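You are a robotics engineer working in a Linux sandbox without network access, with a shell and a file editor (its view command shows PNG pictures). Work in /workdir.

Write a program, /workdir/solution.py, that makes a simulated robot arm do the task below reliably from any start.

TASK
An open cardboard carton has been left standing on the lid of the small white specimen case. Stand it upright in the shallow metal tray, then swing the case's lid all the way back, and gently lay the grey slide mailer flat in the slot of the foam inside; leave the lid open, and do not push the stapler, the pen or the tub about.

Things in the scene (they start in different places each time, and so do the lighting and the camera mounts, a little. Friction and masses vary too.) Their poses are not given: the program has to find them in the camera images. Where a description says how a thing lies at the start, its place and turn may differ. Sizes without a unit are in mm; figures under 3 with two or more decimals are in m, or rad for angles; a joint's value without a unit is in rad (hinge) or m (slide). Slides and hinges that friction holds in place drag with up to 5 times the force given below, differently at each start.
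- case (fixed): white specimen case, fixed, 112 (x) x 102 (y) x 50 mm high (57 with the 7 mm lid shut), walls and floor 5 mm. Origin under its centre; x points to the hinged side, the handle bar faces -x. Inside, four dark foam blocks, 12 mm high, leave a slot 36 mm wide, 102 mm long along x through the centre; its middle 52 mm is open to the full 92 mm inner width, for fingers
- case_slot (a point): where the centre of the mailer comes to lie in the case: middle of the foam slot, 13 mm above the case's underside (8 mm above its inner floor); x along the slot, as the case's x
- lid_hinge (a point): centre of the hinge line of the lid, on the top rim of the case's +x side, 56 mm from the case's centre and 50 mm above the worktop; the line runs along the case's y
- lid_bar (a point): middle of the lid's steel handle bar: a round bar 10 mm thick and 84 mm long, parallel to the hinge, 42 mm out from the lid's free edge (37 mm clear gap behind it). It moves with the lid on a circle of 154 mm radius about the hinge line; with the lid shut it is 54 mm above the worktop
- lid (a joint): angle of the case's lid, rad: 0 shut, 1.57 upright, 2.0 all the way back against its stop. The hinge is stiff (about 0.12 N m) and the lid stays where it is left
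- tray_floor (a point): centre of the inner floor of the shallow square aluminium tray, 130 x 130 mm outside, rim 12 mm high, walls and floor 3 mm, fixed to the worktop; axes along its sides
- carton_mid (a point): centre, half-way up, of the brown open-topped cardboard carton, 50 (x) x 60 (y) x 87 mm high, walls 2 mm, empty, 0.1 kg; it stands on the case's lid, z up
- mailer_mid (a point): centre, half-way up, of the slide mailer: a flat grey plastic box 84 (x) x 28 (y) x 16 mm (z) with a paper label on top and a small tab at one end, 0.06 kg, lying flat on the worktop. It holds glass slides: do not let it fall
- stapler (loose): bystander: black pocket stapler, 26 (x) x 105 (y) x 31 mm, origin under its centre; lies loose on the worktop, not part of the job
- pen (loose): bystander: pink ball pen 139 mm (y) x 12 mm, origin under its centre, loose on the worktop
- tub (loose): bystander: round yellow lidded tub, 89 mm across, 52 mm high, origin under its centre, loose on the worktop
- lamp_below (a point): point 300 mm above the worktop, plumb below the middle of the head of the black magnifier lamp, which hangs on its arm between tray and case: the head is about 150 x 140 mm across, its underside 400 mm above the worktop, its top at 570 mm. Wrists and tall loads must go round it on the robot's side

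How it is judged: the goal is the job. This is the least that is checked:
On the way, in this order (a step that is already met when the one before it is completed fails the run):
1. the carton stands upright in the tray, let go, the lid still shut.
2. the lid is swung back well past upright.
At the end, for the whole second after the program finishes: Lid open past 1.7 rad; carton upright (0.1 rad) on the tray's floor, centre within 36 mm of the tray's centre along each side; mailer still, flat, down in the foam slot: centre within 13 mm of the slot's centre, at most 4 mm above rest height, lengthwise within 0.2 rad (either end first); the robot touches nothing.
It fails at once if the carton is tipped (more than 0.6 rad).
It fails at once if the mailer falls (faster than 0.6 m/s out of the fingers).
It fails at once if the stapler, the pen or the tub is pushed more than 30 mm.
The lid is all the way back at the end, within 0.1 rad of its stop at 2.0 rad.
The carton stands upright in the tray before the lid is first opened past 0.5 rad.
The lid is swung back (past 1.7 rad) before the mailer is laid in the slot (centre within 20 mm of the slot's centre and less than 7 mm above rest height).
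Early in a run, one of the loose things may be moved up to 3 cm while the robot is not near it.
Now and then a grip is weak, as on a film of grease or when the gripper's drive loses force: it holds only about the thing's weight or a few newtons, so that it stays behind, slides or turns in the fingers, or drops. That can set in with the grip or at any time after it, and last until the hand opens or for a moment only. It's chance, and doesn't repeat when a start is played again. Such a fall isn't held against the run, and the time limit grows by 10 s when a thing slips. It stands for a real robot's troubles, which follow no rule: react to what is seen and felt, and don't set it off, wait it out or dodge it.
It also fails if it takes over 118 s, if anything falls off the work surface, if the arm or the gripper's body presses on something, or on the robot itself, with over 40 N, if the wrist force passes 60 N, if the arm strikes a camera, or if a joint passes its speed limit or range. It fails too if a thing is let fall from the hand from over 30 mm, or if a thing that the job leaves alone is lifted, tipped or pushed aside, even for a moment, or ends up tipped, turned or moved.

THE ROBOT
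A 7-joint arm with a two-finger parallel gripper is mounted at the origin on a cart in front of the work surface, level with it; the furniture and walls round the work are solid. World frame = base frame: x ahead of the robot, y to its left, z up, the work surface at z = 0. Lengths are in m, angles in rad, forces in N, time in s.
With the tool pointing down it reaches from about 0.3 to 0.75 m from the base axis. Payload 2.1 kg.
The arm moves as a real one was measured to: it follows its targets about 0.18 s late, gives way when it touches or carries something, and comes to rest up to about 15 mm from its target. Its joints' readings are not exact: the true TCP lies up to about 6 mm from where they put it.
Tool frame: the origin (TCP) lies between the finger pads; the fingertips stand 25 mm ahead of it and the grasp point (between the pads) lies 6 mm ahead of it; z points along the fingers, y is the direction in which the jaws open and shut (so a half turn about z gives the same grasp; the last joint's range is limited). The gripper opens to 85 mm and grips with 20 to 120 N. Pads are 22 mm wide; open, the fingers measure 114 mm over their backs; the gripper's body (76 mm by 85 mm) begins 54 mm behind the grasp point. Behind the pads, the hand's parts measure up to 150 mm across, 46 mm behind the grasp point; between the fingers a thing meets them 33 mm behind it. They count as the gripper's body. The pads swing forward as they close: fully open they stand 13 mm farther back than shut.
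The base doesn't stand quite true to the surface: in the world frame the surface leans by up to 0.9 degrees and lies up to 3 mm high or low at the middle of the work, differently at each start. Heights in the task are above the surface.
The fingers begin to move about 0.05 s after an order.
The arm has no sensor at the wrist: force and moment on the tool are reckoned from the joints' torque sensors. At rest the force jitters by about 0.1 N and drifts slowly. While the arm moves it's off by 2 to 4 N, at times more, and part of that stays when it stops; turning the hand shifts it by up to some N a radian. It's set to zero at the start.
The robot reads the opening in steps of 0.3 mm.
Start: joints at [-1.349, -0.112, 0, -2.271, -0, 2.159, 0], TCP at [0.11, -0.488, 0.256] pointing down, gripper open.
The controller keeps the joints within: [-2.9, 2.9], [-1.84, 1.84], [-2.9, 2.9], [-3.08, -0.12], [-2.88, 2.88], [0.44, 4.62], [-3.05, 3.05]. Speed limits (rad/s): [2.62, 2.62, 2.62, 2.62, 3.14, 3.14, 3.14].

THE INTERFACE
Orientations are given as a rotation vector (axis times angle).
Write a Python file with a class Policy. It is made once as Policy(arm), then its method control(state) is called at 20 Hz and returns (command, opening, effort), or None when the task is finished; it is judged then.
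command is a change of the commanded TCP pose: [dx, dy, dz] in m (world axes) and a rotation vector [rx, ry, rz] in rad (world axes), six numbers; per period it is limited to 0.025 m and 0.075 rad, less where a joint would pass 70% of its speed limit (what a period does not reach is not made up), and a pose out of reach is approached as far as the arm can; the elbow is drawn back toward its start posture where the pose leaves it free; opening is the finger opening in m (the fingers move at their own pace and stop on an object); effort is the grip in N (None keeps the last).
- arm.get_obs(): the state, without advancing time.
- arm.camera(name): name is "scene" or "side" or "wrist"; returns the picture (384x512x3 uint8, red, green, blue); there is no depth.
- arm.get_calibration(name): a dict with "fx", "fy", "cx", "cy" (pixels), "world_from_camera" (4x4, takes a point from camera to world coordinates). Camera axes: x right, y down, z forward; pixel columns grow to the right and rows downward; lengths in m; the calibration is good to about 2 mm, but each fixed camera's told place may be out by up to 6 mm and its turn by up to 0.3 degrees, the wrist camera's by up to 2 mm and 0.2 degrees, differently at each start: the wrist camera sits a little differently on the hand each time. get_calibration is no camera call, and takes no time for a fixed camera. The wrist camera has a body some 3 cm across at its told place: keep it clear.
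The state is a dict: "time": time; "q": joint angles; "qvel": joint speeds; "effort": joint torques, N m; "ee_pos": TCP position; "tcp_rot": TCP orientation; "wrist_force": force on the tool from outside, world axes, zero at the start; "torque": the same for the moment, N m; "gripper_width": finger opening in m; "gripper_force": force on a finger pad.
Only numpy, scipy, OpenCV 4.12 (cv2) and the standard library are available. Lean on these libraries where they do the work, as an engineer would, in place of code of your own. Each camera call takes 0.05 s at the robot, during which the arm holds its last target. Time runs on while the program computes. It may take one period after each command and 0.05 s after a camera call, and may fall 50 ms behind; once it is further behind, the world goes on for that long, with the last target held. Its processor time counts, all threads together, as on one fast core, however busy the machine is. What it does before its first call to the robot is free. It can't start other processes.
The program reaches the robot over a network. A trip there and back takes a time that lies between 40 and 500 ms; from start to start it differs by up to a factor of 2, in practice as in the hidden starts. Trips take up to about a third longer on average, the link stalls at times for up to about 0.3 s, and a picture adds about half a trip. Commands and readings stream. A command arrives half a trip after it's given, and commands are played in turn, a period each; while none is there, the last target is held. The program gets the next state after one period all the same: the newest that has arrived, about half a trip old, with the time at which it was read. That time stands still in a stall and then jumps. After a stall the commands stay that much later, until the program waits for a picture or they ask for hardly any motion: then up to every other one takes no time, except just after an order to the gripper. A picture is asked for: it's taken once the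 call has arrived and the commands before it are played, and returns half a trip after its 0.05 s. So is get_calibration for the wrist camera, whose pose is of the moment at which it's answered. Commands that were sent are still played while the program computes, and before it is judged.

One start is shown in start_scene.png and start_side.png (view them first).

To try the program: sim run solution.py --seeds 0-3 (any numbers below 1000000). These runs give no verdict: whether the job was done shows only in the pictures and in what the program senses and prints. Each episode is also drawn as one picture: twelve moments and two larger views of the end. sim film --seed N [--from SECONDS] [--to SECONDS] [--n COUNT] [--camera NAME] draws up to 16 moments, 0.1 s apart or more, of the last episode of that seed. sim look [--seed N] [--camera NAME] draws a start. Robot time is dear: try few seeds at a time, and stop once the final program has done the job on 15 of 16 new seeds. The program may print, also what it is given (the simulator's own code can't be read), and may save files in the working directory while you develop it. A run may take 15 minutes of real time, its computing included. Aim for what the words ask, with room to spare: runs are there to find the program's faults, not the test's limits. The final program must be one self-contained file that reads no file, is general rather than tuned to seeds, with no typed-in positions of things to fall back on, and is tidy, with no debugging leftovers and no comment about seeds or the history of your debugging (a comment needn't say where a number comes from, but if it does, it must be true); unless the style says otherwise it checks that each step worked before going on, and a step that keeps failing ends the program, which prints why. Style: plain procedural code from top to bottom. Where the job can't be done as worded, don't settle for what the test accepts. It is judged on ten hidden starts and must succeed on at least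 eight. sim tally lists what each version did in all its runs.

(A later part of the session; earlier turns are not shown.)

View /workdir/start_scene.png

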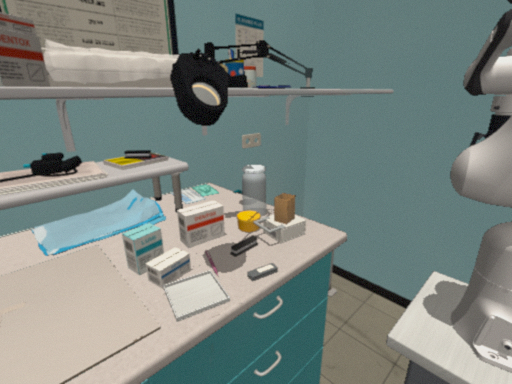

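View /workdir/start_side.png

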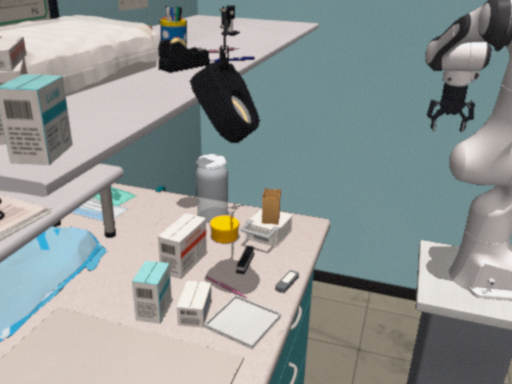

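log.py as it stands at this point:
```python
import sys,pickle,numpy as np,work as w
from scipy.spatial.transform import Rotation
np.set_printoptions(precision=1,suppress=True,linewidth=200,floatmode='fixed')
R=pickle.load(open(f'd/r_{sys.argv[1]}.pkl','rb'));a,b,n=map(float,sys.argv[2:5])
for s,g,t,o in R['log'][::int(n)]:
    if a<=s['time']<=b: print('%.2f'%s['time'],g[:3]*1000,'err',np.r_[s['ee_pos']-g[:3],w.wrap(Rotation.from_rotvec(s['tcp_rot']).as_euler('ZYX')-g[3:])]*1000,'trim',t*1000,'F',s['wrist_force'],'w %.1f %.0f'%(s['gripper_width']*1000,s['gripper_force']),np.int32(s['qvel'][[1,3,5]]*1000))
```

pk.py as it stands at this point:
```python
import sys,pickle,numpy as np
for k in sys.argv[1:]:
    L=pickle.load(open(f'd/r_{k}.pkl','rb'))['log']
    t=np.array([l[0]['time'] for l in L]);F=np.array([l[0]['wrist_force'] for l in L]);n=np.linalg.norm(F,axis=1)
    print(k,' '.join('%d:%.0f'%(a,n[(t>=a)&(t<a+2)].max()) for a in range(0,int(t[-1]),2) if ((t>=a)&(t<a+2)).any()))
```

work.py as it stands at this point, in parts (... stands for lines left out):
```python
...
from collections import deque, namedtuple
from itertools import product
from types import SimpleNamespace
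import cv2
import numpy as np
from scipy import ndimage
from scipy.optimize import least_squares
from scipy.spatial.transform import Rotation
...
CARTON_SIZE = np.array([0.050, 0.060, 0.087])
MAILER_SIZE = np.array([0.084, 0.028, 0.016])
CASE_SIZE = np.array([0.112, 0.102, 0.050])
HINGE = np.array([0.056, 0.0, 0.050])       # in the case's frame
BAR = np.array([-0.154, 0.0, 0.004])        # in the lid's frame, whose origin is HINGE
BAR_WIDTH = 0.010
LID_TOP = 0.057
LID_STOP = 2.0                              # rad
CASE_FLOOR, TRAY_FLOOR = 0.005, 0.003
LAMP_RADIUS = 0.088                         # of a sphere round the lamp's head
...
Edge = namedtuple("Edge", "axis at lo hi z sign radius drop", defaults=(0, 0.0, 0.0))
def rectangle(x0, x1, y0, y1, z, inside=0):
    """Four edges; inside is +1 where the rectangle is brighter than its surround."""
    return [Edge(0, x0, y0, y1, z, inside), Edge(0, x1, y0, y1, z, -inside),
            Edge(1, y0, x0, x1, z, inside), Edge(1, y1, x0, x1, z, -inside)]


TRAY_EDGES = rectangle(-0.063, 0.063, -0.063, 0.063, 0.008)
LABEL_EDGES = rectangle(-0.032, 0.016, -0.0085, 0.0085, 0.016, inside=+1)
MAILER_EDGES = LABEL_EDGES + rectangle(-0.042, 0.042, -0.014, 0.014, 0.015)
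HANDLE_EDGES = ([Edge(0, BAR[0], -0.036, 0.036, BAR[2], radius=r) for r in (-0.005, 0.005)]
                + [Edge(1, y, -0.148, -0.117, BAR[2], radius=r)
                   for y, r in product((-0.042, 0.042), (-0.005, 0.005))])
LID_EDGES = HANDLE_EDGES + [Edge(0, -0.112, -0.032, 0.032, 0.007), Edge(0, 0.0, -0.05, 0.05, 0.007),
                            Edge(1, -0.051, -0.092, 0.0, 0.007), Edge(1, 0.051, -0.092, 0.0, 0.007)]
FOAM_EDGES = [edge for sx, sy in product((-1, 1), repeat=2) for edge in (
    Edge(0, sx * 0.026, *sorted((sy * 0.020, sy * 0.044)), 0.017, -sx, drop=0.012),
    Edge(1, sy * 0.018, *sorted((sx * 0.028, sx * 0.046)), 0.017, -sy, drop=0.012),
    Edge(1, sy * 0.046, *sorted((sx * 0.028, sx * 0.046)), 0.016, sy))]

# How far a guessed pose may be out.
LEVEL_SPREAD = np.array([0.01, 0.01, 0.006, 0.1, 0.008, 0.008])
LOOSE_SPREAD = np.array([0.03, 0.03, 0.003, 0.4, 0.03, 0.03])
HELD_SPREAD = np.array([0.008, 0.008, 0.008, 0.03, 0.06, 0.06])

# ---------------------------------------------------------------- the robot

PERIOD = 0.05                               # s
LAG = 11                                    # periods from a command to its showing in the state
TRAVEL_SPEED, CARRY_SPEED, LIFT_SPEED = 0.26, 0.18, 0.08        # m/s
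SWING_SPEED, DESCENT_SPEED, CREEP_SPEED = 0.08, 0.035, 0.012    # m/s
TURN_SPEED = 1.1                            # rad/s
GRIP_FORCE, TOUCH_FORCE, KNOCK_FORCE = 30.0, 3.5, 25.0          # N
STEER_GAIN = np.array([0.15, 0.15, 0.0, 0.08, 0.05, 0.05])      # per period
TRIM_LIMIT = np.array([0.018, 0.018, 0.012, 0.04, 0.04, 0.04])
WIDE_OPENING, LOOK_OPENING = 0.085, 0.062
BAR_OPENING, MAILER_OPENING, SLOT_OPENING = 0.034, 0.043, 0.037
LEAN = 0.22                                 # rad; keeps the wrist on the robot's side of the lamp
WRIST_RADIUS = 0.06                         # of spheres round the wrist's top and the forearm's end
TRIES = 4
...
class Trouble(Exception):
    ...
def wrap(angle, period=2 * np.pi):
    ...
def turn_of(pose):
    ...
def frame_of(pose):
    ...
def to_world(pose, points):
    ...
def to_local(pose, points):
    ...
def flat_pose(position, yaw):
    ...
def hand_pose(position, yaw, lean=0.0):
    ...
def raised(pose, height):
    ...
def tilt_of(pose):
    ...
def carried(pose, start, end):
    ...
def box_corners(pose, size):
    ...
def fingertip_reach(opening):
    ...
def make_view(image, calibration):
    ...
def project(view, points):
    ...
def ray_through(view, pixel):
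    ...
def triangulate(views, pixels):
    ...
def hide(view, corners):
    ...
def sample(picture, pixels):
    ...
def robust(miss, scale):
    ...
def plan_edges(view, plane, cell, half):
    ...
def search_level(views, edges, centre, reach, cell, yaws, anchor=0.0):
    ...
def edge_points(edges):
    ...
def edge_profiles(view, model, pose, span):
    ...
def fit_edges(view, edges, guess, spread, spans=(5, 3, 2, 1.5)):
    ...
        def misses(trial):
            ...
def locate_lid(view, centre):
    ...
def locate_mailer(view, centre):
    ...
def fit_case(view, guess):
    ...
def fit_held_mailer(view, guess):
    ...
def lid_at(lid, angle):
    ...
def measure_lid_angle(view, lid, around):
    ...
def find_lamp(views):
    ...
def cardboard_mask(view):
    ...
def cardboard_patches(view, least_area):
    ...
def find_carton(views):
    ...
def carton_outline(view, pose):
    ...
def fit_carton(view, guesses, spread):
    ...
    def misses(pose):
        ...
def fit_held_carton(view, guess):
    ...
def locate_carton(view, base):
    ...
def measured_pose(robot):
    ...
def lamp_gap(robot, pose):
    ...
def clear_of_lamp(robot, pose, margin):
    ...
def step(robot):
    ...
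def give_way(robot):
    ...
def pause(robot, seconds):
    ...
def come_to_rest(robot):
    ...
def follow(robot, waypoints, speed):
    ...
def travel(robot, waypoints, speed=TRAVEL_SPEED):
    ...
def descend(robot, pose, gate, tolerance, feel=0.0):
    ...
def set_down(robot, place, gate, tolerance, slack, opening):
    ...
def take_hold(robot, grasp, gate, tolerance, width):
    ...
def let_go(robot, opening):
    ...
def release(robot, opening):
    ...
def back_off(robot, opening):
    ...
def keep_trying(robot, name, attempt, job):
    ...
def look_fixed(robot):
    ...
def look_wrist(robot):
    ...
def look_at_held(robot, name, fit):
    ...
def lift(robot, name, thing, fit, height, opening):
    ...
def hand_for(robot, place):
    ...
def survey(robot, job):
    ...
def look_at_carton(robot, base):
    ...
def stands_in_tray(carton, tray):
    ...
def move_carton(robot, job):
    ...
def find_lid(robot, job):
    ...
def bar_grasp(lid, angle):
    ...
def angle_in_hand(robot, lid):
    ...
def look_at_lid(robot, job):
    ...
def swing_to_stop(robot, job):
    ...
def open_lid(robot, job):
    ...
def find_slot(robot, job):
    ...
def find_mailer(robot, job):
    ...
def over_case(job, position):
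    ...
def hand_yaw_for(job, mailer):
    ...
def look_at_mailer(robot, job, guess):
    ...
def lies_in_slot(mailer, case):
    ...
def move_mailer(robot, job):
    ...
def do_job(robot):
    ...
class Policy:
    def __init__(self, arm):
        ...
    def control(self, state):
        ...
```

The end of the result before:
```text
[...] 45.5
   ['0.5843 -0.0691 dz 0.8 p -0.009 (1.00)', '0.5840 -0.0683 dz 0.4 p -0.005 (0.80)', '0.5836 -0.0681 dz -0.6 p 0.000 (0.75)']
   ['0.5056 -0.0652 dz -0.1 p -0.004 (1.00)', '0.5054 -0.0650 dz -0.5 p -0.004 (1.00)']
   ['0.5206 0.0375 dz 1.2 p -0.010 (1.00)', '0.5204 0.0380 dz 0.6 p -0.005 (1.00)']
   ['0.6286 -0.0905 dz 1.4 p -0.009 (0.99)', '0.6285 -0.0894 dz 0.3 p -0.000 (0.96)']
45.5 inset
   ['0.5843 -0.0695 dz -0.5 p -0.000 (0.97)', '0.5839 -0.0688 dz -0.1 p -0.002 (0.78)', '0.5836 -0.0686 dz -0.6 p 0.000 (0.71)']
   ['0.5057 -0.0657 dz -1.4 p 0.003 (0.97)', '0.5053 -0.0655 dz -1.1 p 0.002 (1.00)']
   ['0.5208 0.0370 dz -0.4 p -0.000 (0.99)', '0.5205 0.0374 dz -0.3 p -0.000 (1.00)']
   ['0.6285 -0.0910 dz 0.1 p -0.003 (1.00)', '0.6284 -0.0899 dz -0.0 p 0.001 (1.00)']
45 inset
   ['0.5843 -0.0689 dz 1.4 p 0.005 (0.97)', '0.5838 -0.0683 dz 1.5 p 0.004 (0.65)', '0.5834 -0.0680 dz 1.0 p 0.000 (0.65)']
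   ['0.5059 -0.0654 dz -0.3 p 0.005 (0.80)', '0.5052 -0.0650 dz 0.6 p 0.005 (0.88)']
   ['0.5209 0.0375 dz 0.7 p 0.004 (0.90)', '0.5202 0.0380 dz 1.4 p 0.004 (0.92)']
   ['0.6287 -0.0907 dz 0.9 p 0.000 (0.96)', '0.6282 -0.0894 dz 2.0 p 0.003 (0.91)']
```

```bash
cd /workdir; python3 - <<'E'
s=open('work.py').read()
a=s.index("FOAM_EDGES ="); b=s.index("\n# How far a guessed")
s=s[:a]+'''FOAM_EDGES = [edge for sx, sy in product((-1, 1), repeat=2) for edge in (       # the blocks are rounded
    Edge(0, sx * 0.026, *sorted((sy * 0.021, sy * 0.043)), 0.016, -sx, drop=0.011),
    Edge(1, sy * 0.018, *sorted((sx * 0.029, sx * 0.045)), 0.016, -sy, drop=0.011),
    Edge(1, sy * 0.0455, *sorted((sx * 0.029, sx * 0.045)), 0.016, sy))]
'''+s[b:]
open('work.py','w').write(s)
E
cat work.py devtail.py > dev.py; time sim run dev.py --seeds 4-7
```

```text
seed 4: ran (80.27 s, 0.92 s of it while the program computed)
  peaks (forces smoothed over 0.04 s; joint_speed as a share of its limit): {'wrist_N': 14.84, 'joint_speed': 0.43}
  printed:
      survey [0.6318 0.2741 0.4929] [ 0.528  -0.1172  0.057 ] [0.5352 0.41   0.     0.09   0.     0.    ] 0.93
      carton [ 0.5327 -0.1178  0.0588  0.1308  0.0004 -0.0122] 1.00
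      descend 8.6 [ -0.7  -0.5 -23.1   1.   -4.3  -1. ] [  8.6  -1.6   0.   13.5 -12.4   9.6] waited 0.00
      at grasp [-2.9 -0.1 -1.3 -0.8 -2.  -5.3]
      grip 10.0 0.0596 33
      held [-0.0002  0.     -0.0003  0.0015 -0.0152  0.0043] 0.91 1
      held [-0.     -0.0002 -0.     -0.0041  0.0004 -0.0021] 0.91 1
      tray [ 0.0102 -0.0007  0.      0.04    0.      0.    ] 0.64
      touch 21.2 [-1.7 -1.3 -0.3  1.1 -1.4  1.4] [ 5.5  6.3  0.  16.1 -4.2 10.4] waited 0.00
      carton [0.5491 0.411  0.0034 0.0013 0.0018 0.0001] 1.00
      lid [ 0.5224 -0.1731  0.0512  4.6964  0.0125  0.0012] 0.88 0.92
      descend 31.8 [  0.5   0.9 -24.6  -2.   -3.4   0.4] [-1.8 -1.4  0.  -8.3 -7.  -4.9] waited 0.00
      at grasp [ 1.9  0.6 -1.5 -1.  -2.4  3.9]
    33 s, opening the lid, try 1: the hand ran into something
      lid angle 0.030 0.57, expected 0.00
      descend 40.6 [  2.    0.3 -23.9  -3.8 -10.7  -1. ] [ 0.4 -1.4  0.  -6.8 -2.5 -4. ] waited 0.00
      at grasp [ 2.4  0.4 -1.4 -1.7 -7.4  2.4]
      grip 42.1 0.0089 35
      swing 47.7 2.137 1.986
      lid angle 2.006 0.70, expected 1.99
      case [ 0.0006  0.0003  0.0053 -0.0051 -0.0128 -0.0011] 0.99
      mailer [0.634 0.101 0.    4.65  0.    0.   ] 0.78
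      mailer [ 0.639   0.1036  0.0039  4.5357 -0.     -0.    ] 0.91 1.00
      in slot? [-0.2228  0.1105 -0.0026 -0.1556  0.    ]
      descend 61.9 [ -0.6   0.5 -21.2  -4.6   6.    2.2] [  8.9   3.2   0.  -20.7   4.3   7. ] waited 0.20
      at grasp [-0.3 -0.1 -1.9 -1.   3.2  2. ]
      grip 63.3 0.0271 30
      held [ 0.0008  0.0004 -0.0011  0.0019 -0.0011  0.0001] 1.00 1
      held [ 0.      0.      0.     -0.0004 -0.0032  0.0006] 1.00 1
      case [-0.      0.0004 -0.0011  0.0028 -0.0035 -0.0012] 0.88
      touch 75.1 [-0.8 -0.1  1.   0.8 -2.9 -1.7] [ 7.8 -2.8  0.  14.3  9.9 10.8] waited 2.35
      mailer [ 0.5271 -0.1174  0.0098  4.6986 -0.0001  0.    ] 0.93 1.00
      in slot? [0.0009 0.0032 0.0044 0.0046 0.    ]
    Done after 79 s.
    id 67350 min lamp gap 0.025
seed 5: ran (68.03 s, 0.9 s of it while the program computed)
  peaks (forces smoothed over 0.04 s; joint_speed as a share of its limit): {'wrist_N': 11.26, 'joint_speed': 0.43}
  printed:
      survey [0.6174 0.2664 0.4934] [ 0.555  -0.0346  0.057 ] [0.5292 0.3748 0.     0.27   0.     0.    ] 0.88
      carton [ 0.5651 -0.0466  0.0522  0.3272 -0.0186  0.0036] 1.00
      descend 10.2 [ -0.3  -0.5 -21.9   1.2  -4.6  -1.3] [  8.6  -0.5   0.   13.5 -12.7   6.9] waited 0.00
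      at grasp [-2.1 -0.3 -1.  -0.5 -2.4 -4. ]
      grip 11.5 0.0596 33
      held [-0.0019  0.0011 -0.0014  0.0037 -0.0098  0.0015] 0.91 1
      held [ 0.0001 -0.0001 -0.0002  0.0011  0.0009  0.    ] 0.89 1
      tray [0.0045 0.0056 0.     0.04   0.     0.    ] 0.67
      touch 21.2 [-2.9 -2.2  0.1  3.5  1.2  1.3] [  2.7   5.1   0.  -19.6  -5.7  12.5] waited 0.00
      carton [ 0.5387  0.3834  0.0041 -0.0078 -0.0111  0.0206] 1.00
      lid [ 0.5734 -0.1056  0.0452  4.6633  0.0173  0.005 ] 0.88 0.89
      descend 31.4 [  1.1   0.4 -21.9  -1.9  -5.3   1.3] [ 8.6 -0.5  0.  -8.  -7.9 -3.5] waited 0.05
      at grasp [-0.4  0.4 -1.6 -0.5 -3.8  3.3]
      grip 32.7 0.0089 36
      swing 39.0 2.188 2.020
      lid angle 2.030 0.77, expected 2.02
      case [ 0.0028  0.0006  0.0042 -0.001  -0.0041  0.0017] 1.00
      mailer [0.4699 0.231  0.     1.65   0.     0.    ] 0.79
      mailer [ 0.4774  0.2343  0.0014  1.5678 -0.0006 -0.0004] 0.90 1.00
      in slot? [-0.2779 -0.1157  0.0019  0.047   0.    ]
      descend 52.1 [  0.3  -0.1 -21.5   0.   -4.5   6.5] [ 8.2  2.9  0.  -7.1 -9.8 11.3] waited 0.05
      at grasp [-0.3 -0.2 -2.2  0.4 -1.9  4.8]
      grip 53.4 0.0271 31
      held [ 0.0012  0.0008 -0.0005 -0.0056 -0.0116 -0.0002] 1.00 1
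      held [-0.      0.0002  0.0002  0.0005 -0.002  -0.0003] 1.00 1
      case [-0.      0.001  -0.0002  0.0024 -0.003   0.0014] 0.98
      touch 63.2 [-1.2 -0.5  1.7  2.9 -5.4 -0.8] [ 6.7 -1.5  0.  19.1 12.1 10.2] waited 0.30
      mailer [ 0.5818 -0.0483  0.0024  1.5115 -0.0004 -0.    ] 0.93 1.00
      in slot? [ 0.0001  0.0029  0.0031 -0.0116  0.    ]
    Done after 66 s.
    id 67181 min lamp gap 0.028
seed 6: ran (77.75 s, 1.01 s of it while the program computed)
  peaks (forces smoothed over 0.04 s; joint_speed as a share of its limit): {'wrist_N': 11.24, 'joint_speed': 0.45}
  printed:
      survey [0.6322 0.2739 0.4983] [ 0.5198 -0.0842  0.057 ] [0.5103 0.4144 0.     0.27   0.     0.    ] 0.92
      carton [ 0.53   -0.0986  0.0606 -0.199  -0.0027 -0.0055] 1.00
      descend 9.4 [ -1.2   0.1 -19.   -0.6  -3.7  -2.8] [ 7.4 -2.6  0.  -8.2 -6.1 -6.7] waited 0.00
      at grasp [-2.9  0.5 -1.3  0.4 -4.  -2.1]
      grip 10.7 0.0596 33
      held [-0.0009  0.0012  0.0009 -0.0003 -0.0015  0.0001] 1.00 1
      held [-0.     -0.0001  0.0001  0.0024  0.001  -0.001 ] 1.00 1
      tray [0.0013 0.0025 0.     0.04   0.     0.    ] 0.69
      touch 20.4 [-1.  -1.  -6.3  8.   0.2  1.7] [ 4.9  7.2  0.  -7.1 -4.4 11.5] waited 0.00
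      carton [ 0.5156  0.419   0.0078 -0.0105 -0.0003  0.0064] 1.00
      lid [ 0.5373 -0.1469  0.0537  4.7934  0.0077 -0.0005] 0.87 0.94
      descend 30.6 [ -0.4  -0.5 -20.6   0.1  -3.7   3.5] [ -1.4   0.3   0.  -20.3  -7.8   8. ] waited 0.00
      at grasp [ 0.7 -0.4 -1.7  8.5 -3.1  0.8]
      grip 31.9 0.0089 36
      swing 37.8 2.145 2.005
      lid angle 2.015 0.71, expected 2.00
      case [ 0.0012 -0.0006  0.0037 -0.0042 -0.0101 -0.0006] 1.00
      mailer [0.6187 0.1065 0.     5.7    0.     0.    ] 0.77
      mailer [ 0.618   0.1101  0.0057  5.7628 -0.0001 -0.0001] 0.93 1.00
      in slot? [-0.1947  0.0993 -0.0016  0.9735  0.    ]
      descend 50.9 [  0.4   0.2 -20.3   1.5   0.5   6. ] [ 8.   2.4  0.  15.1  1.3 11.2] waited 0.10
      at grasp [-0.1 -0.2 -2.2  0.2 -1.4  3.3]
      grip 52.0 0.0271 30
    53 s, moving the mailer, try 1: it slipped out of the fingers
      mailer [ 0.624   0.1142  0.0057  5.7635 -0.     -0.    ] 0.94 1.00
      in slot? [-0.1984  0.1057 -0.0016  0.9742  0.    ]
      descend 60.1 [  2.8   0.1 -20.8   8.3   0.4   5.9] [ 6.2  2.4  0.   9.8  1.2 11.9] waited 0.00
      at grasp [ 2.2 -0.5 -2.9  5.1 -1.2  4.1]
      grip 61.3 0.0271 30
      held [ 0.0005  0.0014 -0.0002 -0.0049  0.003  -0.0005] 1.00 1
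      held [ 0.     -0.0002 -0.0003 -0.0012 -0.0024  0.0007] 1.00 1
      case [-0.0001  0.0005 -0.001   0.0016 -0.0035 -0.0009] 0.88
      touch 72.9 [-0.8  0.2  0.8  0.1  0.5 -0.7] [  7.6  -3.2   0.   -9.1 -10.3   5.5] waited 2.60
      mailer [ 0.5361 -0.0921  0.0118  4.782   0.0001  0.0001] 0.93 0.98
      in slot? [ 0.001   0.0022  0.0055 -0.0089  0.    ]
    Done after 76 s.
    id 67666 min lamp gap 0.028
seed 7: ran (67.08 s, 0.83 s of it while the program computed)
  peaks (forces smoothed over 0.04 s; joint_speed as a share of its limit): {'wrist_N': 15.25, 'joint_speed': 0.45}
  printed:
      survey [0.6224 0.2546 0.4915] [ 0.5132 -0.0837  0.057 ] [0.5111 0.3713 0.     1.53   0.     0.    ] 0.93
      carton [ 0.5131 -0.0676  0.0551  0.0098 -0.0185  0.005 ] 1.00
      descend 8.8 [ -0.1   0.1 -21.5  -3.8  -2.1  -2.1] [-1.1 -1.   0.  -6.4 -5.3 -9. ] waited 0.00
      at grasp [-0.3  0.1 -2.4 -1.1 -2.2 -1.3]
      grip 10.1 0.0596 33
      held [-0.0001  0.0009  0.0006  0.0074 -0.0071  0.0004] 1.00 1
      held [-0.0001 -0.0002  0.0001 -0.0041  0.0017 -0.0011] 0.95 1
      tray [-0.016  0.004  0.     0.04   0.     0.   ] 0.64
      touch 20.1 [-0.1 -0.3 -4.6  7.4  2.6  0. ] [ -1.5   2.4   0.  -16.7  -2.6  14. ] waited 0.00
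      carton [ 0.4976  0.3764  0.0061 -0.0113 -0.0128  0.0156] 1.00
      lid [ 0.5203 -0.1154  0.0487  4.9139  0.0144  0.0077] 0.87 0.87
      descend 30.1 [  0.4  -0.7 -21.9   3.2  -3.5  -1.5] [-1.6 -2.1  0.  11.7 -7.8  1.3] waited 0.00
      at grasp [ 2.2  0.3 -1.4  0.1 -3.  -0.8]
      grip 31.5 0.0089 36
      swing 37.1 2.125 2.003
      lid angle 2.023 0.65, expected 2.00
      case [ 0.0013  0.0017  0.0037 -0.0036 -0.01    0.0021] 1.00
      mailer [0.5281 0.1092 0.     4.8    0.     0.    ] 0.78
      mailer [0.5365 0.11   0.0042 4.8474 0.0011 0.0005] 0.94 1.00
      in slot? [-0.1605  0.0588  0.0018 -0.0628  0.    ]
      descend 49.9 [  0.4  -0.3 -20.6   5.6  -5.    3.9] [ 8.8 -1.2  0.  26.9 -8.5  6.4] waited 0.05
      at grasp [-0.  -0.1 -2.2  2.1 -3.   3.2]
      grip 51.3 0.0271 30
      held [-0.0002  0.0018 -0.0008  0.0019  0.0159  0.0017] 1.00 1
      held [ 0.     -0.     -0.     -0.0008 -0.002   0.0011] 1.00 1
      case [-0.0001  0.0004 -0.0009  0.0027 -0.0031  0.0002] 1.00
      touch 62.2 [-0.8 -0.2  0.3  1.2 -2.5 -2.6] [ 7.7 -2.   0.  17.5  7.9 11. ] waited 2.35
      mailer [ 0.5126 -0.0591  0.0069  4.9102 -0.0001  0.0001] 0.92 1.00
      in slot? [ 0.001   0.0022  0.0054 -0.0028  0.    ]
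    Done after 65 s.
    id 65121 min lamp gap 0.031
seed 4 drawn, picture: /workdir/pics/film_47_4.png
seed 5 drawn, picture: /workdir/pics/film_47_5.png
seed 6 drawn, picture: /workdir/pics/film_47_6.png
seed 7 drawn, picture: /workdir/pics/film_47_7.png
4 run

real	4m23.934s
user	0m0.085s
sys	0m0.028s
```

```bash
cd /workdir; python3 log.py 67350 31.5 34.5 2; echo; python3 log.py 65121 55.5 63.6 3; echo; python3 log.py 67666 51.6 55.5 3; python3 pk.py 67350 67181 67666 65121
```

```text
31.52 [522.9 -19.1  70.2] err [-0.2 -0.7 25.1  2.8  4.2  1.2] trim [-1.9 -1.6  0.0 -8.0 -6.6 -5.0] F [ 3.5 -1.2  1.2] w 34.1 0 [ 92  -6 103]
31.61 [522.9 -19.1  66.7] err [-0.4 -0.8 25.3  2.4  3.8  0.4] trim [-1.8 -1.5  0.0 -8.2 -6.8 -5.0] F [ 4.0 -0.6  1.2] w 34.1 0 [88 -5 99]
31.71 [522.9 -19.1  64.0] err [-0.5 -0.9 24.6  2.0  3.4 -0.4] trim [-1.8 -1.4  0.0 -8.3 -7.0 -4.9] F [ 4.2 -0.8  0.6] w 34.1 0 [88 -3 96]
32.25 [522.9 -19.1  64.0] err [-1.4 -0.6  5.7  1.2  2.1 -3.3] trim [-1.8 -1.4  0.0 -8.3 -7.0 -4.9] F [ 4.0 -0.4 -0.7] w 34.1 0 [87  0 86]
32.28 [522.9 -19.1  64.0] err [-1.5 -0.6  4.7  1.1  2.1 -3.5] trim [-1.8 -1.4  0.0 -8.3 -7.0 -4.9] F [ 3.9 -0.3 -0.6] w 34.1 0 [77  0 74]
32.37 [522.9 -19.1  64.0] err [-1.8 -0.6  2.6  1.1  2.5 -3.8] trim [-1.8 -1.4  0.0 -8.3 -7.0 -4.9] F [ 4.4  1.2 -1.1] w 34.1 0 [44  0 42]
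32.56 [522.9 -19.1  64.0] err [-1.9 -0.6  1.5  1.0  2.4 -3.9] trim [-1.8 -1.4 -1.5 -8.3 -7.0 -4.9] F [ 4.1  0.1 -0.4] w 34.1 0 [1 0 6]
32.66 [522.9 -19.1  64.0] err [-1.8 -0.6  1.5  0.9  2.2 -3.8] trim [-1.8 -1.4 -1.5 -8.3 -7.0 -4.9] F [ 3.9  0.5 -0.4] w 34.1 0 [0 0 0]
33.14 [522.9 -19.1  64.0] err [-1.7 -0.5  1.5  0.1  1.7 -3.1] trim [-1.8 -1.4 -1.5 -8.3 -7.0 -4.9] F [3.6 0.2 0.1] w 14.6 0 [3 0 5]
33.24 [521.3 -17.3  65.4] err [ 0.0 -0.5 -0.0 -1.7 -0.3  0.2] trim [0.0 0.0 0.0 0.0 0.0 0.0] F [ 0.8 -5.3  4.9] w 8.9 36 [ 1 -3 -4]
33.32 [521.3 -17.3  65.4] err [-0.0 -0.7 -0.0 -2.6 -0.3  0.5] trim [0.0 0.0 0.0 0.0 0.0 0.0] F [1.6 0.5 3.8] w 8.9 36 [4 0 8]
33.41 [521.3 -17.3  65.4] err [-0.0 -0.6 -0.0 -2.8 -0.3  0.5] trim [0.0 0.0 0.0 0.0 0.0 0.0] F [1.7 0.5 4.2] w 8.9 36 [0 0 0]
33.51 [521.3 -17.3  65.4] err [-0.0 -0.6 -0.0 -2.8 -0.3  0.5] trim [0.0 0.0 0.0 0.0 0.0 0.0] F [1.8 0.7 3.8] w 8.9 36 [0 0 0]
33.65 [521.3 -17.3  65.4] err [-0.0 -0.6 -0.0 -2.5 -0.3  0.6] trim [0.0 0.0 0.0 0.0 0.0 0.0] F [ 1.6 -1.0  4.0] w 8.9 36 [0 0 0]
33.75 [521.3 -17.3  65.4] err [-0.0 -0.6 -0.0 -2.1 -0.3  1.0] trim [0.0 0.0 0.0 0.0 0.0 0.0] F [ 1.4 -1.1  4.5] w 8.9 36 [-1  0  0]
33.81 [521.3 -17.3  65.4] err [-0.0 -0.6 -0.0 -1.7 -0.3  1.1] trim [0.0 0.0 0.0 0.0 0.0 0.0] F [ 1.6 -0.9  4.9] w 8.9 36 [0 1 0]
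33.84 [521.3 -17.3  65.4] err [-0.0 -0.6 -0.0 -1.6 -0.3  1.1] trim [0.0 0.0 0.0 0.0 0.0 0.0] F [ 1.5 -1.0  4.7] w 8.9 36 [0 0 0]
33.84 [521.3 -17.3  65.4] err [-0.0 -0.6 -0.0 -1.6 -0.3  1.1] trim [0.0 0.0 0.0 0.0 0.0 0.0] F [ 1.5 -1.0  4.7] w 8.9 36 [0 0 0]
34.14 [521.3 -17.3  67.0] err [ 0.0  1.1 -1.7  3.6 -0.1  1.4] trim [0.0 0.0 0.0 0.0 0.0 0.0] F [ 4.9 -0.6 -0.0] w 34.1 0 [0 0 0]
34.23 [521.3 -17.3  70.8] err [ 0.0  1.2 -5.5  4.1 -0.1  1.4] trim [0.0 0.0 0.0 0.0 0.0 0.0] F [ 4.5 -0.8  0.2] w 34.1 0 [-1  0  2]
34.31 [521.3 -17.3  76.7] err [  0.0   1.2 -11.4   4.2  -0.1   1.4] trim [0.0 0.0 0.0 0.0 0.0 0.0] F [ 4.7 -0.7  0.3] w 34.1 0 [-1  0  1]
34.37 [521.3 -17.3  84.2] err [  0.0   1.1 -18.9   4.3  -0.1   1.4] trim [0.0 0.0 0.0 0.0 0.0 0.0] F [ 4.7 -0.7  0.0] w 34.1 0 [0 0 0]
34.47 [521.3 -17.3  90.1] err [  0.0   1.1 -24.8   4.8  -0.1   1.3] trim [0.0 0.0 0.0 0.0 0.0 0.0] F [ 4.3 -0.3 -0.1] w 34.1 0 [0 0 0]

55.81 [510.6 -59.9 100.4] err [  5.1  -2.6  -1.5 -18.3 -15.8 -18.4] trim [-1.4  0.7  0.0  2.8  1.5  1.8] F [ 1.0  1.0 -0.9] w 27.1 30 [0 0 0]
55.97 [510.6 -59.9  95.1] err [  5.1  -2.6   3.8 -18.3 -15.8 -18.4] trim [-2.8  1.4  0.0  6.2  3.6  4.2] F [ 1.0  0.7 -1.0] w 27.1 30 [ 0 -1  0]
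56.11 [510.6 -59.9  89.9] err [  5.1  -2.6   9.0 -18.3 -15.8 -18.4] trim [-3.7  1.9  0.0  8.9  5.3  6.2] F [ 1.0  0.8 -1.0] w 27.1 30 [-2  0  1]
56.27 [510.6 -59.9  84.6] err [  4.2  -1.9  13.1 -13.7 -14.4 -17.5] trim [-4.0  2.0  0.0 10.3  6.7  7.9] F [ 0.3 -0.4 -0.4] w 27.1 30 [  0 -57  68]
56.42 [510.6 -59.9  79.4] err [  1.8  -0.2  15.4  -9.1 -12.0 -14.7] trim [-4.0  1.8  0.0 11.0  7.8  9.2] F [ 1.0  0.0 -0.1] w 27.1 30 [  0 -82  99]
56.53 [510.6 -59.9  74.1] err [ -0.2   1.0  18.0  -6.2 -10.4 -12.2] trim [-3.7  1.4  0.0 11.5  8.7 10.4] F [-0.0 -0.1 -0.8] w 27.1 30 [  0 -78  97]
56.72 [510.6 -59.9  68.9] err [-2.6  1.8 19.4 -3.5 -8.2 -8.1] trim [-3.0  1.0  0.0 11.9  9.6 11.2] F [0.6 0.1 0.5] w 27.1 30 [ 29 -45  93]
56.87 [510.6 -59.9  63.6] err [-3.3  1.6 20.4 -2.4 -6.9 -5.8] trim [-2.2  0.7  0.0 12.1 10.2 11.6] F [-0.6  0.4 -0.0] w 27.1 30 [ 68 -15  95]
56.95 [510.6 -59.9  58.4] err [-3.4  1.4 22.8 -2.0 -6.3 -5.0] trim [-1.6  0.5  0.0 12.3 10.8 12.0] F [0.7 0.1 0.9] w 27.1 30 [83 -4 92]
57.14 [510.6 -59.9  56.6] err [-3.3  0.9 17.4 -1.2 -4.9 -3.9] trim [-1.1  0.4  0.0 12.5 11.3 12.4] F [0.6 1.0 0.1] w 27.1 30 [88  0 91]
57.32 [510.6 -59.9  56.6] err [-3.5  0.6 11.4 -0.8 -3.9 -3.7] trim [-0.5  0.4  0.0 12.5 11.6 12.7] F [-0.8  1.4 -0.5] w 27.1 30 [63  0 60]
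57.47 [510.6 -59.9  56.6] err [-3.4  0.6  7.8 -0.4 -3.4 -2.9] trim [ 0.2  0.3  0.0 12.6 11.9 13.1] F [ 0.4 -1.2 -0.3] w 27.1 30 [59 -1 66]
57.56 [510.6 -59.9  56.6] err [-3.4  0.6  5.3 -0.2 -3.0 -2.3] trim [ 0.9  0.1  0.0 12.6 12.2 13.3] F [-0.2 -0.3  0.6] w 27.1 30 [67  0 70]
57.77 [510.6 -59.9  56.6] err [-3.7  0.6  1.3 -0.0 -2.1 -2.6] trim [ 1.5  0.0  0.0 12.6 12.4 13.5] F [ 0.2  0.9 -0.2] w 27.1 30 [16  1 16]
57.88 [510.6 -59.9  56.6] err [-3.7  0.5  1.0 -0.0 -1.8 -2.2] trim [ 2.2 -0.1  0.0 12.6 12.6 13.7] F [-0.1  0.8  0.3] w 27.1 30 [0 0 7]
58.07 [510.6 -59.9  56.6] err [-3.5  0.5  1.1 -0.2 -1.3 -1.4] trim [ 2.8 -0.1  0.0 12.6 12.7 13.8] F [-0.4  0.3 -0.0] w 27.1 30 [0 0 0]
58.20 [510.6 -59.9  56.6] err [-3.4  0.5  1.1 -0.2 -1.0 -1.1] trim [ 3.4 -0.2  0.0 12.6 12.8 13.9] F [-0.6  0.6  0.0] w 27.1 30 [0 1 1]
58.36 [510.6 -59.9  56.6] err [-3.4  0.5  1.1 -0.4 -0.6 -0.6] trim [ 4.0 -0.3  0.0 12.7 12.9 14.0] F [-0.4  0.4 -0.0] w 27.1 30 [0 0 2]
58.50 [510.6 -59.9  56.6] err [-3.3  0.5  1.1 -0.6 -0.3 -0.3] trim [ 4.6 -0.4  0.0 12.8 12.9 14.0] F [-0.5  0.4 -0.0] w 27.1 30 [0 0 1]
58.67 [510.6 -59.9  56.6] err [-3.3  0.5  1.1 -0.7  0.1  0.1] trim [ 5.1 -0.5  0.0 12.9 12.9 14.0] F [-0.4 -0.0 -0.1] w 27.1 30 [0 0 1]
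58.81 [510.6 -59.9  56.6] err [-3.2  0.6  1.1 -0.9  0.4  0.3] trim [ 5.7 -0.6  0.0 13.0 12.8 13.9] F [-0.4  0.3 -0.6] w 27.1 30 [0 0 0]
58.97 [510.6 -59.9  56.6] err [-3.2  0.6  1.1 -1.0  0.7  0.6] trim [ 6.3 -0.7  0.0 13.2 12.7 13.9] F [-0.9  0.4 -0.5] w 27.1 30 [0 0 2]
59.09 [510.6 -59.9  56.6] err [-3.1  0.6  1.2 -1.1  0.9  0.8] trim [ 6.8 -0.8  0.0 13.3 12.6 13.8] F [-0.7  0.3 -0.2] w 27.1 30 [0 2 0]
59.27 [510.6 -59.9  56.6] err [-2.6  0.6  1.5 -1.3  1.0  1.7] trim [ 7.3 -0.9  0.0 13.5 12.5 13.6] F [-1.0 -0.7  0.6] w 27.1 30 [0 5 0]
59.42 [510.6 -59.9  56.6] err [-2.1  0.5  1.8 -1.4  1.0  2.7] trim [ 7.5 -1.0  0.0 13.7 12.4 13.3] F [-0.6  0.0  0.4] w 27.1 30 [2 7 0]
59.57 [510.6 -59.9  53.7] err [-1.5  0.5  4.8 -1.5  0.9  3.4] trim [ 7.7 -1.1  0.0 13.9 12.3 12.9] F [-0.6  0.2  0.6] w 27.1 30 [ 8 10  0]
59.67 [510.6 -59.9  51.9] err [-1.1  0.4  6.6 -1.6  1.0  3.8] trim [ 7.8 -1.2  0.0 14.1 12.2 12.5] F [-0.1  0.1  0.4] w 27.1 30 [ 8 10  0]
59.81 [510.6 -59.9  50.1] err [-0.6  0.4  8.3 -1.7  1.0  4.1] trim [ 7.9 -1.2  0.0 14.3 12.1 12.1] F [-0.0 -0.3  0.3] w 27.1 30 [8 9 0]
60.02 [510.6 -59.9  48.3] err [-0.3  0.3  9.3 -1.7  1.5  3.3] trim [ 7.9 -1.3  0.0 14.6 12.0 11.7] F [ 0.1 -0.5 -0.5] w 27.1 30 [26  8  0]
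60.11 [510.6 -59.9  46.5] err [-0.5  0.4 10.0 -1.7  2.0  1.9] trim [ 8.0 -1.4  0.0 14.8 11.8 11.6] F [ 0.3 -0.8  0.2] w 27.1 30 [33  9 12]
60.28 [510.6 -59.9  44.7] err [-0.5  0.4  9.4 -1.7  2.5  0.6] trim [ 8.2 -1.4  0.0 15.0 11.5 11.6] F [ 0.4 -0.2 -0.5] w 27.1 30 [36  9 22]
60.46 [510.6 -59.9  42.9] err [-0.4  0.4  9.0 -1.7  2.8  0.0] trim [ 8.2 -1.5  0.0 15.2 11.2 11.6] F [-0.1  0.4 -0.5] w 27.1 30 [32  7 22]
60.52 [510.6 -59.9  41.1] err [-0.4  0.4 10.1 -1.6  2.9 -0.1] trim [ 8.3 -1.6  0.0 15.5 10.9 11.7] F [-0.6 -0.3 -0.9] w 27.1 30 [30  6 22]
60.76 [510.6 -59.9  39.3] err [-0.3  0.3  9.1 -1.6  3.0 -0.2] trim [ 8.3 -1.6  0.0 15.7 10.6 11.7] F [-0.5 -0.1 -0.7] w 27.1 30 [30  7 22]
60.92 [510.6 -59.9  37.5] err [-0.1  0.3  9.1 -1.6  3.1 -0.3] trim [ 8.3 -1.7  0.0 15.9 10.3 11.7] F [ 0.3  0.7 -0.2] w 27.1 30 [25  4 17]
61.08 [510.6 -59.9  35.7] err [ 0.0  0.3  9.5 -1.6  3.1 -0.2] trim [ 8.3 -1.7  0.0 16.1 10.0 11.7] F [ 0.0 -1.6 -0.6] w 27.1 30 [24  3 21]
61.22 [510.6 -59.9  33.9] err [ 0.1  0.3  9.9 -1.6  3.1  0.1] trim [ 8.3 -1.8  0.0 16.3  9.7 11.7] F [-1.1 -0.2 -1.2] w 27.1 30 [26  2 25]
61.36 [510.6 -59.9  32.1] err [ 0.1  0.3 10.1 -1.6  3.1  0.1] trim [ 8.3 -1.8  0.0 16.5  9.4 11.7] F [ 0.5 -0.9  0.1] w 27.1 30 [29  2 28]
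61.49 [510.6 -59.9  30.3] err [ 0.1  0.3 10.2 -1.6  3.1  0.1] trim [ 8.3 -1.9  0.0 16.7  9.1 11.7] F [ 0.2 -0.2 -0.1] w 27.1 30 [30  3 27]
61.67 [510.6 -59.9  28.5] err [ 0.1  0.3  9.9 -1.5  3.1  0.2] trim [ 8.2 -1.9  0.0 16.9  8.7 11.7] F [ 0.2  0.8 -1.0] w 27.1 30 [31  4 28]
61.80 [510.6 -59.9  26.7] err [ 0.4  0.2 11.1 -1.4  2.8  1.1] trim [ 8.1 -2.0  0.0 17.1  8.5 11.6] F [ 0.2 -0.2 -0.8] w 27.1 30 [6 5 5]
61.95 [510.6 -59.9  24.9] err [ 0.6  0.2 12.8 -1.2  2.7  1.8] trim [ 8.0 -2.0  0.0 17.3  8.2 11.4] F [0.1 0.1 1.5] w 27.1 30 [ 1 -1  7]
62.12 [510.6 -59.9  23.1] err [ 0.8  0.2 14.6 -1.2  2.5  2.5] trim [ 7.8 -2.0  0.0 17.4  8.0 11.1] F [-0.8  0.1  3.0] w 27.1 30 [0 0 2]
62.26 [511.4 -59.7  37.6] err [ 0.0 -0.0 -0.0 -0.0 -0.0  0.1] trim [0.0 0.0 0.0 0.0 0.0 0.0] F [-0.9 -0.0  4.2] w 27.1 31 [-1  0  3]
62.42 [511.4 -59.7  37.6] err [ 0.1 -0.0 -0.0 -0.0 -0.1  0.5] trim [0.0 0.0 0.0 0.0 0.0 0.0] F [-1.5 -0.1  5.0] w 27.1 31 [2 0 3]
62.52 [511.4 -59.7  37.6] err [ 0.2 -0.0 -0.0  0.0 -0.2  0.7] trim [0.0 0.0 0.0 0.0 0.0 0.0] F [-1.6 -0.1  6.0] w 27.1 31 [0 0 2]
62.69 [511.4 -59.7  37.6] err [ 0.3 -0.0 -0.1 -0.0 -0.3  1.0] trim [0.0 0.0 0.0 0.0 0.0 0.0] F [-2.0  0.0  7.5] w 27.1 31 [0 0 2]
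62.84 [511.4 -59.7  37.6] err [ 0.3 -0.0  0.0 -0.0 -0.4  1.2] trim [0.0 0.0 0.0 0.0 0.0 0.0] F [ 0.5 -0.3  0.2] w 27.5 16 [ 1 -1  0]
63.00 [511.4 -59.7  40.9] err [ 0.3 -0.0 -3.3 -0.0 -0.3  1.2] trim [0.0 0.0 0.0 0.0 0.0 0.0] F [ 0.2 -0.9  0.4] w 37.1 0 [ 1  0 -3]
63.12 [511.4 -59.7  49.2] err [  0.3  -0.0 -11.5   0.0  -0.3   1.2] trim [0.0 0.0 0.0 0.0 0.0 0.0] F [0.2 0.1 0.5] w 37.1 0 [-2  0  2]
63.30 [511.4 -59.7  60.7] err [  0.3  -0.0 -23.0  -0.0  -0.4   1.2] trim [0.0 0.0 0.0 0.0 0.0 0.0] F [ 0.3 -0.6  0.5] w 37.1 0 [ 1  0 -2]
63.47 [511.4 -59.7  72.2] err [  0.3  -0.0 -34.6  -0.0  -0.4   1.2] trim [0.0 0.0 0.0 0.0 0.0 0.0] F [ 0.5 -0.4  0.7] w 37.1 0 [0 0 0]
63.58 [511.4 -59.7  82.1] err [  0.6  -0.1 -44.0  -0.0  -0.6   2.1] trim [0.0 0.0 0.0 0.0 0.0 0.0] F [-0.1  0.3  0.1] w 37.1 0 [-24   0  -2]

51.96 [618.0 110.1  33.8] err [ 1.3  0.5  2.8 -0.2 -0.3 -1.5] trim [ 8.0  2.4 -2.2 15.1  1.3 11.2] F [-3.9  0.3  0.3] w 27.1 30 [12  3  1]
52.08 [618.0 110.1  35.5] err [ 1.3  0.5  0.8 -0.1 -0.1 -1.8] trim [ 8.0  2.4 -2.2 15.1  1.3 11.2] F [-4.7  0.7  1.4] w 27.1 30 [-1  0  0]
52.27 [618.0 110.1  42.4] err [ 1.2  0.5 -6.5 -0.1  0.1 -1.9] trim [ 8.0  2.4 -2.2 15.1  1.3 11.2] F [-3.1  0.2  0.3] w 27.8 4 [2 0 1]
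52.42 [618.0 110.1  53.2] err [  1.2   0.5 -17.4  -0.1   0.2  -1.8] trim [ 8.0  2.4 -2.2 15.1  1.3 11.2] F [-3.3 -0.0  0.4] w 27.8 4 [0 0 0]
52.56 [618.0 110.1  60.1] err [  1.2   0.5 -24.2  -0.1   0.1  -1.8] trim [ 8.0  2.4 -2.2 15.1  1.3 11.2] F [-3.4  0.0  0.3] w 27.8 4 [1 1 0]
52.64 [618.0 110.1  61.8] err [  1.3   0.5 -25.9  -0.1   0.1  -1.7] trim [ 8.0  2.4 -2.2 15.1  1.3 11.2] F [-3.6  0.0 -0.0] w 27.8 4 [0 2 0]
53.27 [626.2 111.6  50.8] err [ 0.5  0.2  5.1  0.1 -1.2  0.6] trim [0.0 0.0 0.0 0.0 0.0 0.0] F [-2.9 -0.7  0.1] w 0.0 0 [-36   0 -30]
53.42 [626.2 111.6  50.8] err [ 0.5  0.3  6.0  0.3 -1.2  0.4] trim [0.0 0.0 0.0 0.0 0.0 0.0] F [-2.9 -0.1  0.5] w 0.0 0 [ 0  0 -7]
53.57 [626.2 111.6  50.8] err [ 0.4 -0.4  5.6  0.3 -2.1 -2.1] trim [0.0 0.0 0.0 0.0 0.0 0.0] F [-2.6  0.5  2.2] w 0.0 0 [12  0 -3]
53.69 [626.2 111.6  50.8] err [-0.1 -1.1  4.1  0.8 -2.3 -5.8] trim [0.0 0.0 0.0 0.0 0.0 0.0] F [-4.1 -0.6  1.6] w 0.0 0 [16  0  0]
53.88 [626.2 111.6  50.8] err [-0.6 -1.2  2.9  1.6 -2.0 -8.4] trim [0.0 0.0 0.0 0.0 0.0 0.0] F [-3.8 -0.2  0.6] w 10.9 0 [1 0 0]
54.02 [626.2 111.6  50.8] err [-0.6 -1.3  2.9  1.3 -2.3 -8.9] trim [0.0 0.0 0.0 0.0 0.0 0.0] F [-3.3  0.2  0.5] w 33.4 0 [0 0 0]
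54.17 [626.2 111.6  54.0] err [-0.6 -1.3 -0.4  0.7 -2.4 -9.1] trim [0.0 0.0 0.0 0.0 0.0 0.0] F [-3.4  0.5  0.8] w 43.0 0 [-2  0  0]
54.29 [626.2 111.6  62.1] err [-0.6 -1.3 -8.4  0.3 -2.5 -9.1] trim [0.0 0.0 0.0 0.0 0.0 0.0] F [-3.5  0.6  0.7] w 43.0 0 [0 0 0]
54.47 [626.2 111.6  72.8] err [ -0.6  -1.3 -19.1  -0.3  -2.5  -9.2] trim [0.0 0.0 0.0 0.0 0.0 0.0] F [-3.7  0.4  0.5] w 43.0 0 [0 0 0]
54.62 [626.2 111.6  79.2] err [ -0.7  -1.3 -25.6  -0.8  -2.4  -9.2] trim [0.0 0.0 0.0 0.0 0.0 0.0] F [-3.6  0.6  0.4] w 43.0 0 [0 0 0]
54.74 [626.2 111.6  81.3] err [ -0.3  -1.2 -26.8  -1.3  -3.5  -8.3] trim [0.0 0.0 0.0 0.0 0.0 0.0] F [-3.1 -0.2 -0.1] w 43.0 0 [-32   1  -1]
54.92 [626.2 111.6  85.6] err [  2.2  -0.9 -23.0  -2.2 -10.4  -2.9] trim [0.0 0.0 0.0 0.0 0.0 0.0] F [-3.9 -0.9 -0.0] w 43.0 0 [-113    0  -79]
55.08 [626.2 111.6  93.7] err [  3.2  -0.8 -21.0  -3.1 -13.1  -1.3] trim [0.0 0.0 0.0 0.0 0.0 0.0] F [-4.6  0.5  0.3] w 43.0 0 [-98   0 -87]
55.22 [626.2 111.6  99.4] err [  3.4  -0.7 -21.4  -3.5 -13.9  -1.0] trim [0.0 0.0 0.0 0.0 0.0 0.0] F [-2.4 -1.2 -1.5] w 43.0 0 [-39   0 -42]
55.31 [626.2 111.6 100.8] err [  3.3  -0.7 -21.3  -3.7 -13.7  -1.3] trim [0.0 0.0 0.0 0.0 0.0 0.0] F [-2.5 -0.7 -1.1] w 43.0 0 [-27  -1 -33]
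67350 0:1 2:4 4:5 6:6 8:10 10:5 12:6 14:6 16:5 18:5 20:7 22:5 24:7 26:6 28:5 30:6 32:29 34:5 36:5 38:5 40:18 42:7 44:14 46:11 48:12 50:6 52:5 54:2 56:3 58:3 60:3 62:3 64:4 66:5 68:3 70:2 72:3 74:9 76:3
67181 0:3 2:4 4:4 6:5 8:5 10:8 12:7 14:7 16:6 18:6 20:6 22:5 24:5 26:4 28:6 30:5 32:8 34:8 36:8 38:10 40:5 42:5 44:3 46:3 48:3 50:3 52:4 54:3 56:4 58:2 60:2 62:7 64:3
67666 0:4 2:5 4:6 6:6 8:6 10:6 12:6 14:7 16:6 18:10 20:8 22:6 24:6 26:6 28:7 30:13 32:10 34:12 36:12 38:13 40:6 42:4 44:2 46:4 48:4 50:5 52:8 54:5 56:5 58:5 60:5 62:5 64:4 66:3 68:2 70:2 72:10 74:2
65121 0:1 2:4 4:4 6:4 8:4 10:6 12:5 14:5 16:4 18:5 20:7 22:4 24:5 26:4 28:5 30:20 32:10 34:15 36:14 38:4 40:4 42:3 44:2 46:2 48:2 50:3 52:3 54:3 56:2 58:1 60:2 62:8 64:2
```

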